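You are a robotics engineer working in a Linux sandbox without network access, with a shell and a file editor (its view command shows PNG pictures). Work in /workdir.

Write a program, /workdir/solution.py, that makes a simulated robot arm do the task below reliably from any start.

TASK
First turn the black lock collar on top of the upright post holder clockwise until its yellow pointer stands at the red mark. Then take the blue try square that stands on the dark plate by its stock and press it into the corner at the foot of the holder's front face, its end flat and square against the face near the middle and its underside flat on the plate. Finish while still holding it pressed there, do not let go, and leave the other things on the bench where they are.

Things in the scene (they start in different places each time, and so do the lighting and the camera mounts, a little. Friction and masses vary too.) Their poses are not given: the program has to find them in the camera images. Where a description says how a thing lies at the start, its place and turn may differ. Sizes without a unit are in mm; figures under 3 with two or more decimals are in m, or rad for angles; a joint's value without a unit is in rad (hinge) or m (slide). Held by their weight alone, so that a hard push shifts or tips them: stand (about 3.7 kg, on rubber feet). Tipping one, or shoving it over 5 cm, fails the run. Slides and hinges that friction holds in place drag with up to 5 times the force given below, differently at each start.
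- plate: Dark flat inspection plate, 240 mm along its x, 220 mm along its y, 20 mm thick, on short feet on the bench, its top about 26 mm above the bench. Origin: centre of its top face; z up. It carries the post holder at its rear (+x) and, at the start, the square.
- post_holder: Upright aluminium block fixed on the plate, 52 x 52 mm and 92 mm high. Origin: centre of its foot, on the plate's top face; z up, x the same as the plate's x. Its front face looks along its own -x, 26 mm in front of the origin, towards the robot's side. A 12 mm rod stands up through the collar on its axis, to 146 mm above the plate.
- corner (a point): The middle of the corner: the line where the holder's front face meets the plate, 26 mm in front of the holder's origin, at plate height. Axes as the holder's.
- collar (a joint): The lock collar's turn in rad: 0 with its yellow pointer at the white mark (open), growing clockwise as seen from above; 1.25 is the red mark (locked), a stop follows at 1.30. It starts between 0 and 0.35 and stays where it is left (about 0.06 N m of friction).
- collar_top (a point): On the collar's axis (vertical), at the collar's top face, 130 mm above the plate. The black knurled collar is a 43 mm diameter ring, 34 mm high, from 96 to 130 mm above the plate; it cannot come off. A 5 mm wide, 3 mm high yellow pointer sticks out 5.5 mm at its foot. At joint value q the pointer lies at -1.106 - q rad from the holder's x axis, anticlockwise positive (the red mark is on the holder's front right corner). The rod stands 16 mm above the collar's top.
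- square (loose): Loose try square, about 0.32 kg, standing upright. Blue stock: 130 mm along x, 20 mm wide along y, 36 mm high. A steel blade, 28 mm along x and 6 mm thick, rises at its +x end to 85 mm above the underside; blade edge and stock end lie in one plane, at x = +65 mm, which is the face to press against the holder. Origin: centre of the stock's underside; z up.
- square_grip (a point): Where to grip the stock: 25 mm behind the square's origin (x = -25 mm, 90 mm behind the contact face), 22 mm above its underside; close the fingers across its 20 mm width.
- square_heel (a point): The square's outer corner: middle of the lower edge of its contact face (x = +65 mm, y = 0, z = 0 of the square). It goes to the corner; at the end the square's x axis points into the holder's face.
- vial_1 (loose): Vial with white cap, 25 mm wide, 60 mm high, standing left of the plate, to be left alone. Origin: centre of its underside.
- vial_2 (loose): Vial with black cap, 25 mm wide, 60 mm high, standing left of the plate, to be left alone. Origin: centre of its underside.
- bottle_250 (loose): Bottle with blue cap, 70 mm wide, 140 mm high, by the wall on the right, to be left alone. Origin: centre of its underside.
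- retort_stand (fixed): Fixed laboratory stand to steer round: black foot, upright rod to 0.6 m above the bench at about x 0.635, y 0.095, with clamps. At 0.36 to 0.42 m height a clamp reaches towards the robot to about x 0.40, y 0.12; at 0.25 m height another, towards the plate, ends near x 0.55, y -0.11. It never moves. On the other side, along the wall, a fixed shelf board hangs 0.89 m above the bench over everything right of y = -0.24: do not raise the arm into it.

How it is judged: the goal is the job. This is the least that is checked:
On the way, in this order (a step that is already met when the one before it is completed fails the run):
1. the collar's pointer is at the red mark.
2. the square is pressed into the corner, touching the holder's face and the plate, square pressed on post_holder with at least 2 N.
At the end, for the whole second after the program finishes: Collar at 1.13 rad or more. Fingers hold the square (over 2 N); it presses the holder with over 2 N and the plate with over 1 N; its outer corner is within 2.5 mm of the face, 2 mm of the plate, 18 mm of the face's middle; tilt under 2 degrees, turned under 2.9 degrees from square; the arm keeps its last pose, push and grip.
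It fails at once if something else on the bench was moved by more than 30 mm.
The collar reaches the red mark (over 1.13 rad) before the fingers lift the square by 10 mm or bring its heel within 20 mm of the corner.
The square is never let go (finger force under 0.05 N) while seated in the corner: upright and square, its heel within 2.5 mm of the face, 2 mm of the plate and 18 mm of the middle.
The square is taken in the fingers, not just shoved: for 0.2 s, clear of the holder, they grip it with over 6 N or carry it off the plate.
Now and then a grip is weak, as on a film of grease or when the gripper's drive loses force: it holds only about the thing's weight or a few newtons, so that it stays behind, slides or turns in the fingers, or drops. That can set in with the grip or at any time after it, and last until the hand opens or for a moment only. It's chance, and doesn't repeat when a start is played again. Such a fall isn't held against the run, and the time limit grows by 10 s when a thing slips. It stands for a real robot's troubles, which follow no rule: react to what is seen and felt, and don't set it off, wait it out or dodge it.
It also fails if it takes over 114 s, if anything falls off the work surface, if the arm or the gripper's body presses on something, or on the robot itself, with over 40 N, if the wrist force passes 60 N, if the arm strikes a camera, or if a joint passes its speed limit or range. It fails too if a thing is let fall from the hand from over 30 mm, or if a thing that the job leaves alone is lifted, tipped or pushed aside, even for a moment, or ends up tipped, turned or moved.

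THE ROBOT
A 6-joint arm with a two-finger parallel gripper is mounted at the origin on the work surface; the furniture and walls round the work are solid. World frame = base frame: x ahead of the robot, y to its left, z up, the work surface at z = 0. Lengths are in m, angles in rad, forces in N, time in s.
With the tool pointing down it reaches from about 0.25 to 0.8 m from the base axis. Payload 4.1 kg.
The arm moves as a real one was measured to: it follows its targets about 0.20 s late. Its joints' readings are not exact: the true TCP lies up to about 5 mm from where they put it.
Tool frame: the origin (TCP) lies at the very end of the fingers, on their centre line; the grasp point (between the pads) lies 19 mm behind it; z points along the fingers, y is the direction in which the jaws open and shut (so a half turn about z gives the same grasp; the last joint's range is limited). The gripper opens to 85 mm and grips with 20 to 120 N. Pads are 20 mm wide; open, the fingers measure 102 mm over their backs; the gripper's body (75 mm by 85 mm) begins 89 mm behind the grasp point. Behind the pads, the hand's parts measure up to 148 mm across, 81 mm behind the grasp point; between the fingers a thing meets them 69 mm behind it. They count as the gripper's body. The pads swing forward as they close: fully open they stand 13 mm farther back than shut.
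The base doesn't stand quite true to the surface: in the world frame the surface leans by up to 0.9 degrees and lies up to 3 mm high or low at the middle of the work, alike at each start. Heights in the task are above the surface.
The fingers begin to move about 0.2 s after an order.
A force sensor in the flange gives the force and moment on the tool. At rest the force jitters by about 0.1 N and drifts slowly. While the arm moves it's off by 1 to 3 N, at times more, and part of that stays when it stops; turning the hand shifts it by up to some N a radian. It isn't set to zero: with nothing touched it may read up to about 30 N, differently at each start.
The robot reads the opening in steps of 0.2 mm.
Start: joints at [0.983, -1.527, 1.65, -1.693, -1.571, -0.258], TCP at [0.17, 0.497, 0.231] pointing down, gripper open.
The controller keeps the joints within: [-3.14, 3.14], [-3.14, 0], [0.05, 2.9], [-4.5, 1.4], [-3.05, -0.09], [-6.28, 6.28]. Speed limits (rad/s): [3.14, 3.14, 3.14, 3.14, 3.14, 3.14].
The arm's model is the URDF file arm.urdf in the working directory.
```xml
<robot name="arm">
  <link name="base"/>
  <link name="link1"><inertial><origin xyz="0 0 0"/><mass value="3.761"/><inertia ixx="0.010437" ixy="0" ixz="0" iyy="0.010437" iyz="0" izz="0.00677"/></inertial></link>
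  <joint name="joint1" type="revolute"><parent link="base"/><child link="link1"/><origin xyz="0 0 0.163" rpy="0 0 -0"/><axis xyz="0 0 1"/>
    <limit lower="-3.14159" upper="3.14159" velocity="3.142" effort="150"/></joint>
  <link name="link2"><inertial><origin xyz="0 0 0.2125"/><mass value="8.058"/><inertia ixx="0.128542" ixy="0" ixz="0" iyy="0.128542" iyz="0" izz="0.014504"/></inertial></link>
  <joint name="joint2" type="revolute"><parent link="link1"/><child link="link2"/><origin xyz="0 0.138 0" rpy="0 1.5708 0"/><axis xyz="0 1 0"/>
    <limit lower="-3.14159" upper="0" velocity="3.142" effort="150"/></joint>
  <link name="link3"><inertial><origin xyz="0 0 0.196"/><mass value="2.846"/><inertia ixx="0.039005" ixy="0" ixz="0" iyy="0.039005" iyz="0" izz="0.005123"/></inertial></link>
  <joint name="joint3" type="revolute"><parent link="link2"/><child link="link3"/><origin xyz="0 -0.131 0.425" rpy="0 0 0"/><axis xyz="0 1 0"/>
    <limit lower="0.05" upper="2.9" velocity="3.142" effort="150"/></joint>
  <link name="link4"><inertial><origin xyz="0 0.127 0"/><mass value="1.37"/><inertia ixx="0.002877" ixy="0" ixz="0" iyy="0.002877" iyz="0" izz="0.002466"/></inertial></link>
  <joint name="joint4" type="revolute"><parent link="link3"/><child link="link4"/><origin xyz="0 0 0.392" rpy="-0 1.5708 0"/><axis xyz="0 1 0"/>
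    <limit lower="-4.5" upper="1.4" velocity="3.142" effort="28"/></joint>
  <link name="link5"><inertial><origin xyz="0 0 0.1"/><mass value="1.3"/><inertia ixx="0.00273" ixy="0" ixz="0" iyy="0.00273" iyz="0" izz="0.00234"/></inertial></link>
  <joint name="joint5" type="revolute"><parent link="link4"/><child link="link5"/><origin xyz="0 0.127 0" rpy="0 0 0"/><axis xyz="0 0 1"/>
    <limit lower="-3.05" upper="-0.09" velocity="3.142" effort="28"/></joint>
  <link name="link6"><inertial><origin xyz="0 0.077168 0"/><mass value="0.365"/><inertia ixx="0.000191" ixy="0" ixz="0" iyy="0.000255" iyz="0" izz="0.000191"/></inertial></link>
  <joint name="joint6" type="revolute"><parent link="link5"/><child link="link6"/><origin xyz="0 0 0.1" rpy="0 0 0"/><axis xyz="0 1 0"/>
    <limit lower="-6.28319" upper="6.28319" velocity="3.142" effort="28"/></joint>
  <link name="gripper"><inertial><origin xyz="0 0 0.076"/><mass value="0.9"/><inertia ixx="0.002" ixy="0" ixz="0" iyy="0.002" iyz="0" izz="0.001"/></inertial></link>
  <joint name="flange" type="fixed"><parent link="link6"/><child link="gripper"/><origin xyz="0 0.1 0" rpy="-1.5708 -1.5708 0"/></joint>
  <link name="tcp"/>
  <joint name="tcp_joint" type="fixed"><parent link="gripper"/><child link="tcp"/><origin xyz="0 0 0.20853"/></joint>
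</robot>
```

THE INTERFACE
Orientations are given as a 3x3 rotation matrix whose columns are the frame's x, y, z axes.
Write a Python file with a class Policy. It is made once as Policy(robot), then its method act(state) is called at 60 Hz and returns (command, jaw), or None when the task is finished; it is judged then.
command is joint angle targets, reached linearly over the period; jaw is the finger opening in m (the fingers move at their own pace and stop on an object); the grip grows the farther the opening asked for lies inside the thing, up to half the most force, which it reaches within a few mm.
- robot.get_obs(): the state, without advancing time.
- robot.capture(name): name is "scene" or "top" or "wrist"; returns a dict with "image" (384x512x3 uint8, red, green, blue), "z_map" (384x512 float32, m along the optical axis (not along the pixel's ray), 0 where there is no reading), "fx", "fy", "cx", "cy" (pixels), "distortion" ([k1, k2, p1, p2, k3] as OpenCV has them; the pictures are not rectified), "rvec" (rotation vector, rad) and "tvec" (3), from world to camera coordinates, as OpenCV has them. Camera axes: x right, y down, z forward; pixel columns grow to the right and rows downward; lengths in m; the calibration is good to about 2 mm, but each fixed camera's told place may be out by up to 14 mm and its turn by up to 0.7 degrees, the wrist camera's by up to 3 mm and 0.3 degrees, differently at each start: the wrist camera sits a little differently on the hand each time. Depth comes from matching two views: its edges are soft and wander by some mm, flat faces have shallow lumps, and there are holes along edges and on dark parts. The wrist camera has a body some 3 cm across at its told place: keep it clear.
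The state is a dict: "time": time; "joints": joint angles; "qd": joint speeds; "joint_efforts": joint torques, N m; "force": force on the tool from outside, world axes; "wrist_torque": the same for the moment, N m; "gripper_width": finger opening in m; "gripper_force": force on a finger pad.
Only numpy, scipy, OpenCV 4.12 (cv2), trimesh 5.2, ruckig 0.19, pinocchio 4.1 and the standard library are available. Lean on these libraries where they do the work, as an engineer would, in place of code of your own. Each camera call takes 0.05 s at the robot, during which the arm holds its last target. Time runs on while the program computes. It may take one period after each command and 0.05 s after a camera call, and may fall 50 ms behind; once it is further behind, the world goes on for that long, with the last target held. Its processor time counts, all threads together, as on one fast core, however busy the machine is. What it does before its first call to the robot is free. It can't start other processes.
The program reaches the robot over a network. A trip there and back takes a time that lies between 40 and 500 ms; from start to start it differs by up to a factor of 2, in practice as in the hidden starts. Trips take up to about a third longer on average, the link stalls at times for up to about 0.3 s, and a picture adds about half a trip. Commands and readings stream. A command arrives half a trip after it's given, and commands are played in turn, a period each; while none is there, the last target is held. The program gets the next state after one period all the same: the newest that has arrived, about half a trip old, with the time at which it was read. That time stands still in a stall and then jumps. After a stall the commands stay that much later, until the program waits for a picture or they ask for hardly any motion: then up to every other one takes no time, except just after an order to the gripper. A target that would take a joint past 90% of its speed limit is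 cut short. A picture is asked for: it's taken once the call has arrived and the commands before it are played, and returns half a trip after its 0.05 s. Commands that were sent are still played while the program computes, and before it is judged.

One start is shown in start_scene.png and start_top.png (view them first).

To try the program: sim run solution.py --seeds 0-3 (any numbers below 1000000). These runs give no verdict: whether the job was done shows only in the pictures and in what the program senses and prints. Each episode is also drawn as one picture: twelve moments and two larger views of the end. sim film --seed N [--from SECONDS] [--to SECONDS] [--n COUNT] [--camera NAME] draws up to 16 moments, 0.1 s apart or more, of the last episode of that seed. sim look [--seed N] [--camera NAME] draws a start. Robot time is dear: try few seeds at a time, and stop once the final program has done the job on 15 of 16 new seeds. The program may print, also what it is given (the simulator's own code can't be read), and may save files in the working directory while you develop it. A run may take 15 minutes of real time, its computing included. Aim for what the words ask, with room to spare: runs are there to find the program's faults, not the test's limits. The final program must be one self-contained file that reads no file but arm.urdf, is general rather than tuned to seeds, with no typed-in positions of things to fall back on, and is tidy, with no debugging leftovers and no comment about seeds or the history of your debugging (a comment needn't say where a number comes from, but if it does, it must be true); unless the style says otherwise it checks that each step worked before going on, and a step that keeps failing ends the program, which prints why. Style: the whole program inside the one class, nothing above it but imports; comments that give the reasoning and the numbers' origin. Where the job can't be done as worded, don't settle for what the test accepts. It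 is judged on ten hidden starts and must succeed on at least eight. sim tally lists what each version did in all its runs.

View /workdir/start_scene.png

View /workdir/start_top.png

```bash
cd /workdir; ls -la; cat arm.urdf | head -50; sim --help; which sim; nproc; python -V
```

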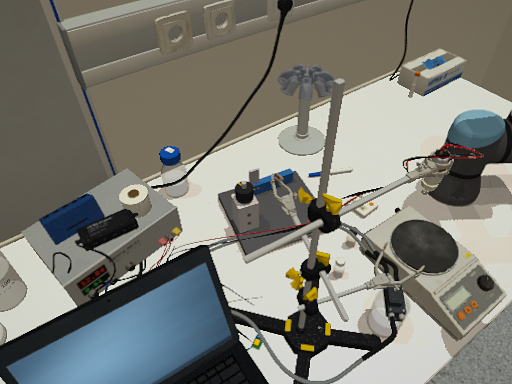

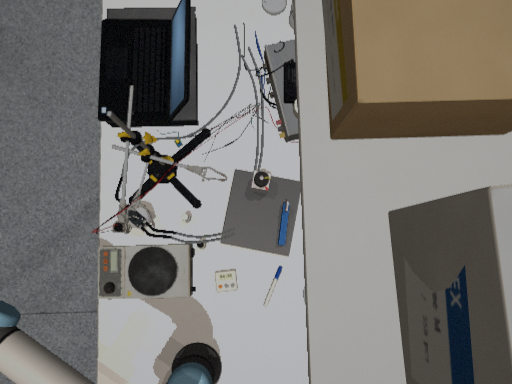

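```text
total 556
drwxr-xr-x  3 agent agent   4096 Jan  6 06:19 .
drwxr-xr-x 23 root  root    4096 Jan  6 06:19 ..
-rw-r--r--  1 agent agent   2854 Jan  1  1970 arm.urdf
drwxr-xr-x  2 agent agent   4096 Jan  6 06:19 pics
-rw-r--r--  1 agent agent 270725 Jan  1  1970 start_scene.png
-rw-r--r--  1 agent agent 275621 Jan  1  1970 start_top.png
<robot name="arm">
  <link name="base"/>
  <link name="link1"><inertial><origin xyz="0 0 0"/><mass value="3.761"/><inertia ixx="0.010437" ixy="0" ixz="0" iyy="0.010437" iyz="0" izz="0.00677"/></inertial></link>
  <joint name="joint1" type="revolute"><parent link="base"/><child link="link1"/><origin xyz="0 0 0.163" rpy="0 0 -0"/><axis xyz="0 0 1"/>
    <limit lower="-3.14159" upper="3.14159" velocity="3.142" effort="150"/></joint>
  <link name="link2"><inertial><origin xyz="0 0 0.2125"/><mass value="8.058"/><inertia ixx="0.128542" ixy="0" ixz="0" iyy="0.128542" iyz="0" izz="0.014504"/></inertial></link>
  <joint name="joint2" type="revolute"><parent link="link1"/><child link="link2"/><origin xyz="0 0.138 0" rpy="0 1.5708 0"/><axis xyz="0 1 0"/>
    <limit lower="-3.14159" upper="0" velocity="3.142" effort="150"/></joint>
  <link name="link3"><inertial><origin xyz="0 0 0.196"/><mass value="2.846"/><inertia ixx="0.039005" ixy="0" ixz="0" iyy="0.039005" iyz="0" izz="0.005123"/></inertial></link>
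  <joint name="joint3" type="revolute"><parent link="link2"/><child link="link3"/><origin xyz="0 -0.131 0.425" rpy="0 0 0"/><axis xyz="0 1 0"/>
    <limit lower="0.05" upper="2.9" velocity="3.142" effort="150"/></joint>
  <link name="link4"><inertial><origin xyz="0 0.127 0"/><mass value="1.37"/><inertia ixx="0.002877" ixy="0" ixz="0" iyy="0.002877" iyz="0" izz="0.002466"/></inertial></link>
  <joint name="joint4" type="revolute"><parent link="link3"/><child link="link4"/><origin xyz="0 0 0.392" rpy="-0 1.5708 0"/><axis xyz="0 1 0"/>
    <limit lower="-4.5" upper="1.4" velocity="3.142" effort="28"/></joint>
  <link name="link5"><inertial><origin xyz="0 0 0.1"/><mass value="1.3"/><inertia ixx="0.00273" ixy="0" ixz="0" iyy="0.00273" iyz="0" izz="0.00234"/></inertial></link>
  <joint name="joint5" type="revolute"><parent link="link4"/><child link="link5"/><origin xyz="0 0.127 0" rpy="0 0 0"/><axis xyz="0 0 1"/>
    <limit lower="-3.05" upper="-0.09" velocity="3.142" effort="28"/></joint>
  <link name="link6"><inertial><origin xyz="0 0.077168 0"/><mass value="0.365"/><inertia ixx="0.000191" ixy="0" ixz="0" iyy="0.000255" iyz="0" izz="0.000191"/></inertial></link>
  <joint name="joint6" type="revolute"><parent link="link5"/><child link="link6"/><origin xyz="0 0 0.1" rpy="0 0 0"/><axis xyz="0 1 0"/>
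    <limit lower="-6.28319" upper="6.28319" velocity="3.142" effort="28"/></joint>
  <link name="gripper"><inertial><origin xyz="0 0 0.076"/><mass value="0.9"/><inertia ixx="0.002" ixy="0" ixz="0" iyy="0.002" iyz="0" izz="0.001"/></inertial></link>
  <joint name="flange" type="fixed"><parent link="link6"/><child link="gripper"/><origin xyz="0 0.1 0" rpy="-1.5708 -1.5708 0"/></joint>
  <link name="tcp"/>
  <joint name="tcp_joint" type="fixed"><parent link="gripper"/><child link="tcp"/><origin xyz="0 0 0.20853"/></joint>
</robot>usage: sim [-h] {run,look,film,tally} ...

positional arguments:
  {run,look,film,tally}

options:
  -h, --help            show this help message and exit
/bin/sim
4
Python 3.13.15
```

```bash
cd /workdir; for c in run look film tally; do sim $c --help; done; ls pics; sim tally
```

```bash
cd /workdir; python -c "
import cv2
for n,(x0,y0,x1,y1) in dict(top=(190,140,330,290),scene=(190,130,340,280)).items():
    im=cv2.imread(f'start_{n}.png');print(im.shape)
    cv2.imwrite(f'/tmp/{n}.png',cv2.resize(im[y0:y1,x0:x1],None,fx=6,fy=6,interpolation=cv2.INTER_CUBIC))
"; pip list 2>/dev/null
```

```text
usage: sim run [-h] [--seeds SEEDS] [--film] program

positional arguments:
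  program

options:
  -h, --help     show this help message and exit
  --seeds SEEDS
  --film
usage: sim look [-h] [--seed SEED] [--camera CAMERA]

options:
  -h, --help       show this help message and exit
  --seed SEED
  --camera CAMERA
usage: sim film [-h] [--seed SEED] [--from START] [--to STOP] [--n N]
                [--camera CAMERA]

options:
  -h, --help       show this help message and exit
  --seed SEED
  --from START
  --to STOP
  --n N
  --camera CAMERA
usage: sim tally [-h] [program]

positional arguments:
  program

options:
  -h, --help  show this help message and exit
no runs yet
```

```text
(384, 512, 3)
(384, 512, 3)
```

View /tmp/top.png

View /tmp/scene.png

```bash
cd /workdir; for s in 1 2 3; do sim look --seed $s --camera top; done; sim look --seed 1 --camera wrist;  sim look --seed 1; ls pics
```

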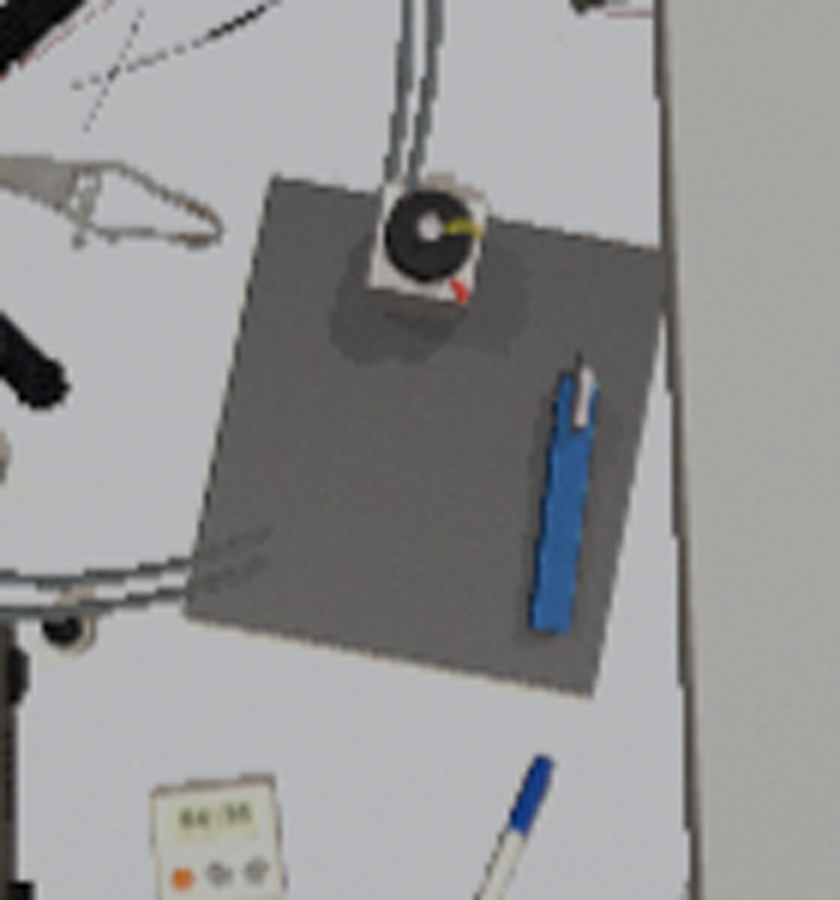

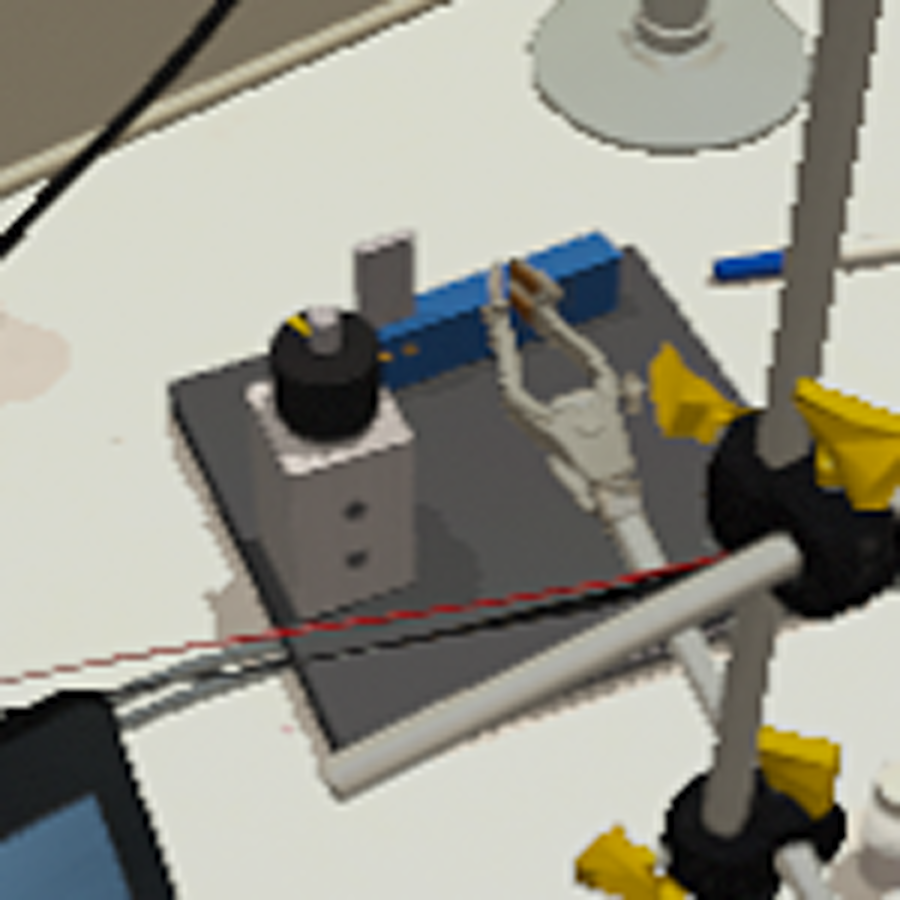

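```text
picture: /workdir/pics/look_1.png
picture: /workdir/pics/look_2.png
picture: /workdir/pics/look_3.png
picture: /workdir/pics/look_4.png
picture: /workdir/pics/look_5.png
look_1.png
look_2.png
look_3.png
look_4.png
look_5.png
```

```bash
cd /workdir; python -c "
import cv2,numpy as np
ims=[cv2.imread(f'pics/look_{i}.png') for i in range(1,6)]
print([i.shape for i in ims])
ims=[cv2.resize(i,(512,384)) for i in ims]
ims.append(ims[0]*0)
cv2.imwrite('/tmp/a.png',np.vstack([np.hstack(ims[:3]),np.hstack(ims[3:])]))"
cat > probe0.py <<'E'
import numpy as np, pickle
class Policy:
    def __init__(s, robot):
        s.r=robot; s.n=0
    def act(s, st):
        d={}
        print(st)
        for c in ('top','scene','wrist'):
            d[c]=s.r.capture(c)
            print(c,{k:v for k,v in d[c].items() if k not in('image','z_map')}, s.r.get_obs()['time'])
        d['st']=st
        pickle.dump(d,open('/workdir/probe0.pkl','wb'))
        return None
E
sim run probe0.py --seeds 1
```

View /tmp/a.png

```text
[(384, 512, 3), (384, 512, 3), (384, 512, 3), (384, 512, 3), (384, 512, 3)]
seed 1: ran (2.52 s)
  peaks (forces smoothed over 0.04 s; joint_speed as a share of its limit): {'wrist_N': 0.02, 'joint_speed': 0.0}
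  printed:
    {'time': 0.0, 'joints': array([ 0.982908, -1.527084,  1.649604, -1.693224, -1.570788, -0.258084]), 'qd': array([-0.00037212,  0.00057512, -0.00347022,  0.00067699,  0.00253327,
            0.00268376]), 'joint_efforts': array([ -0.14709446, -24.36114059, -23.0044873 ,  -2.58488034,
             0.0322341 ,   0.04039255]), 'force': array([ 1.34714271, -8.82481047, -3.97232342]), 'wrist_torque': array([-0.08614099,  0.03994072, -0.09980719]), 'gripper_force': 0.0, 'gripper_width': 0.085505}
    top {'fx': 446.9872857610872, 'fy': 446.9872857610872, 'cx': 258.3618952210983, 'cy': 190.13764779301098, 'distortion': array([0.0031196, 0.       , 0.       , 0.       , 0.       ]), 'rvec': array([ 2.18496035, -2.22385756,  0.1090213 ]), 'tvec': array([-0.19039982,  0.50216149,  1.3775237 ])} 0.2833
    scene {'fx': 389.7104232525519, 'fy': 389.7104232525519, 'cx': 253.06903791421047, 'cy': 193.3862165881222, 'distortion': array([-0.04533353,  0.        ,  0.        ,  0.        ,  0.        ]), 'rvec': array([ 0.78673927,  2.59981759, -1.07017462]), 'tvec': array([ 0.56393891, -0.03560395,  1.09834642])} 0.6917
    wrist {'fx': 422.71318148624897, 'fy': 422.71318148624897, 'cx': 257.73812400369815, 'cy': 189.42911061097044, 'distortion': array([-0.04254069,  0.        ,  0.        ,  0.        ,  0.        ]), 'rvec': array([-2.88312791,  0.48024327,  0.05228736]), 'tvec': array([-0.0065039 ,  0.48318418,  0.53762537])} 1.075
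1 run
```

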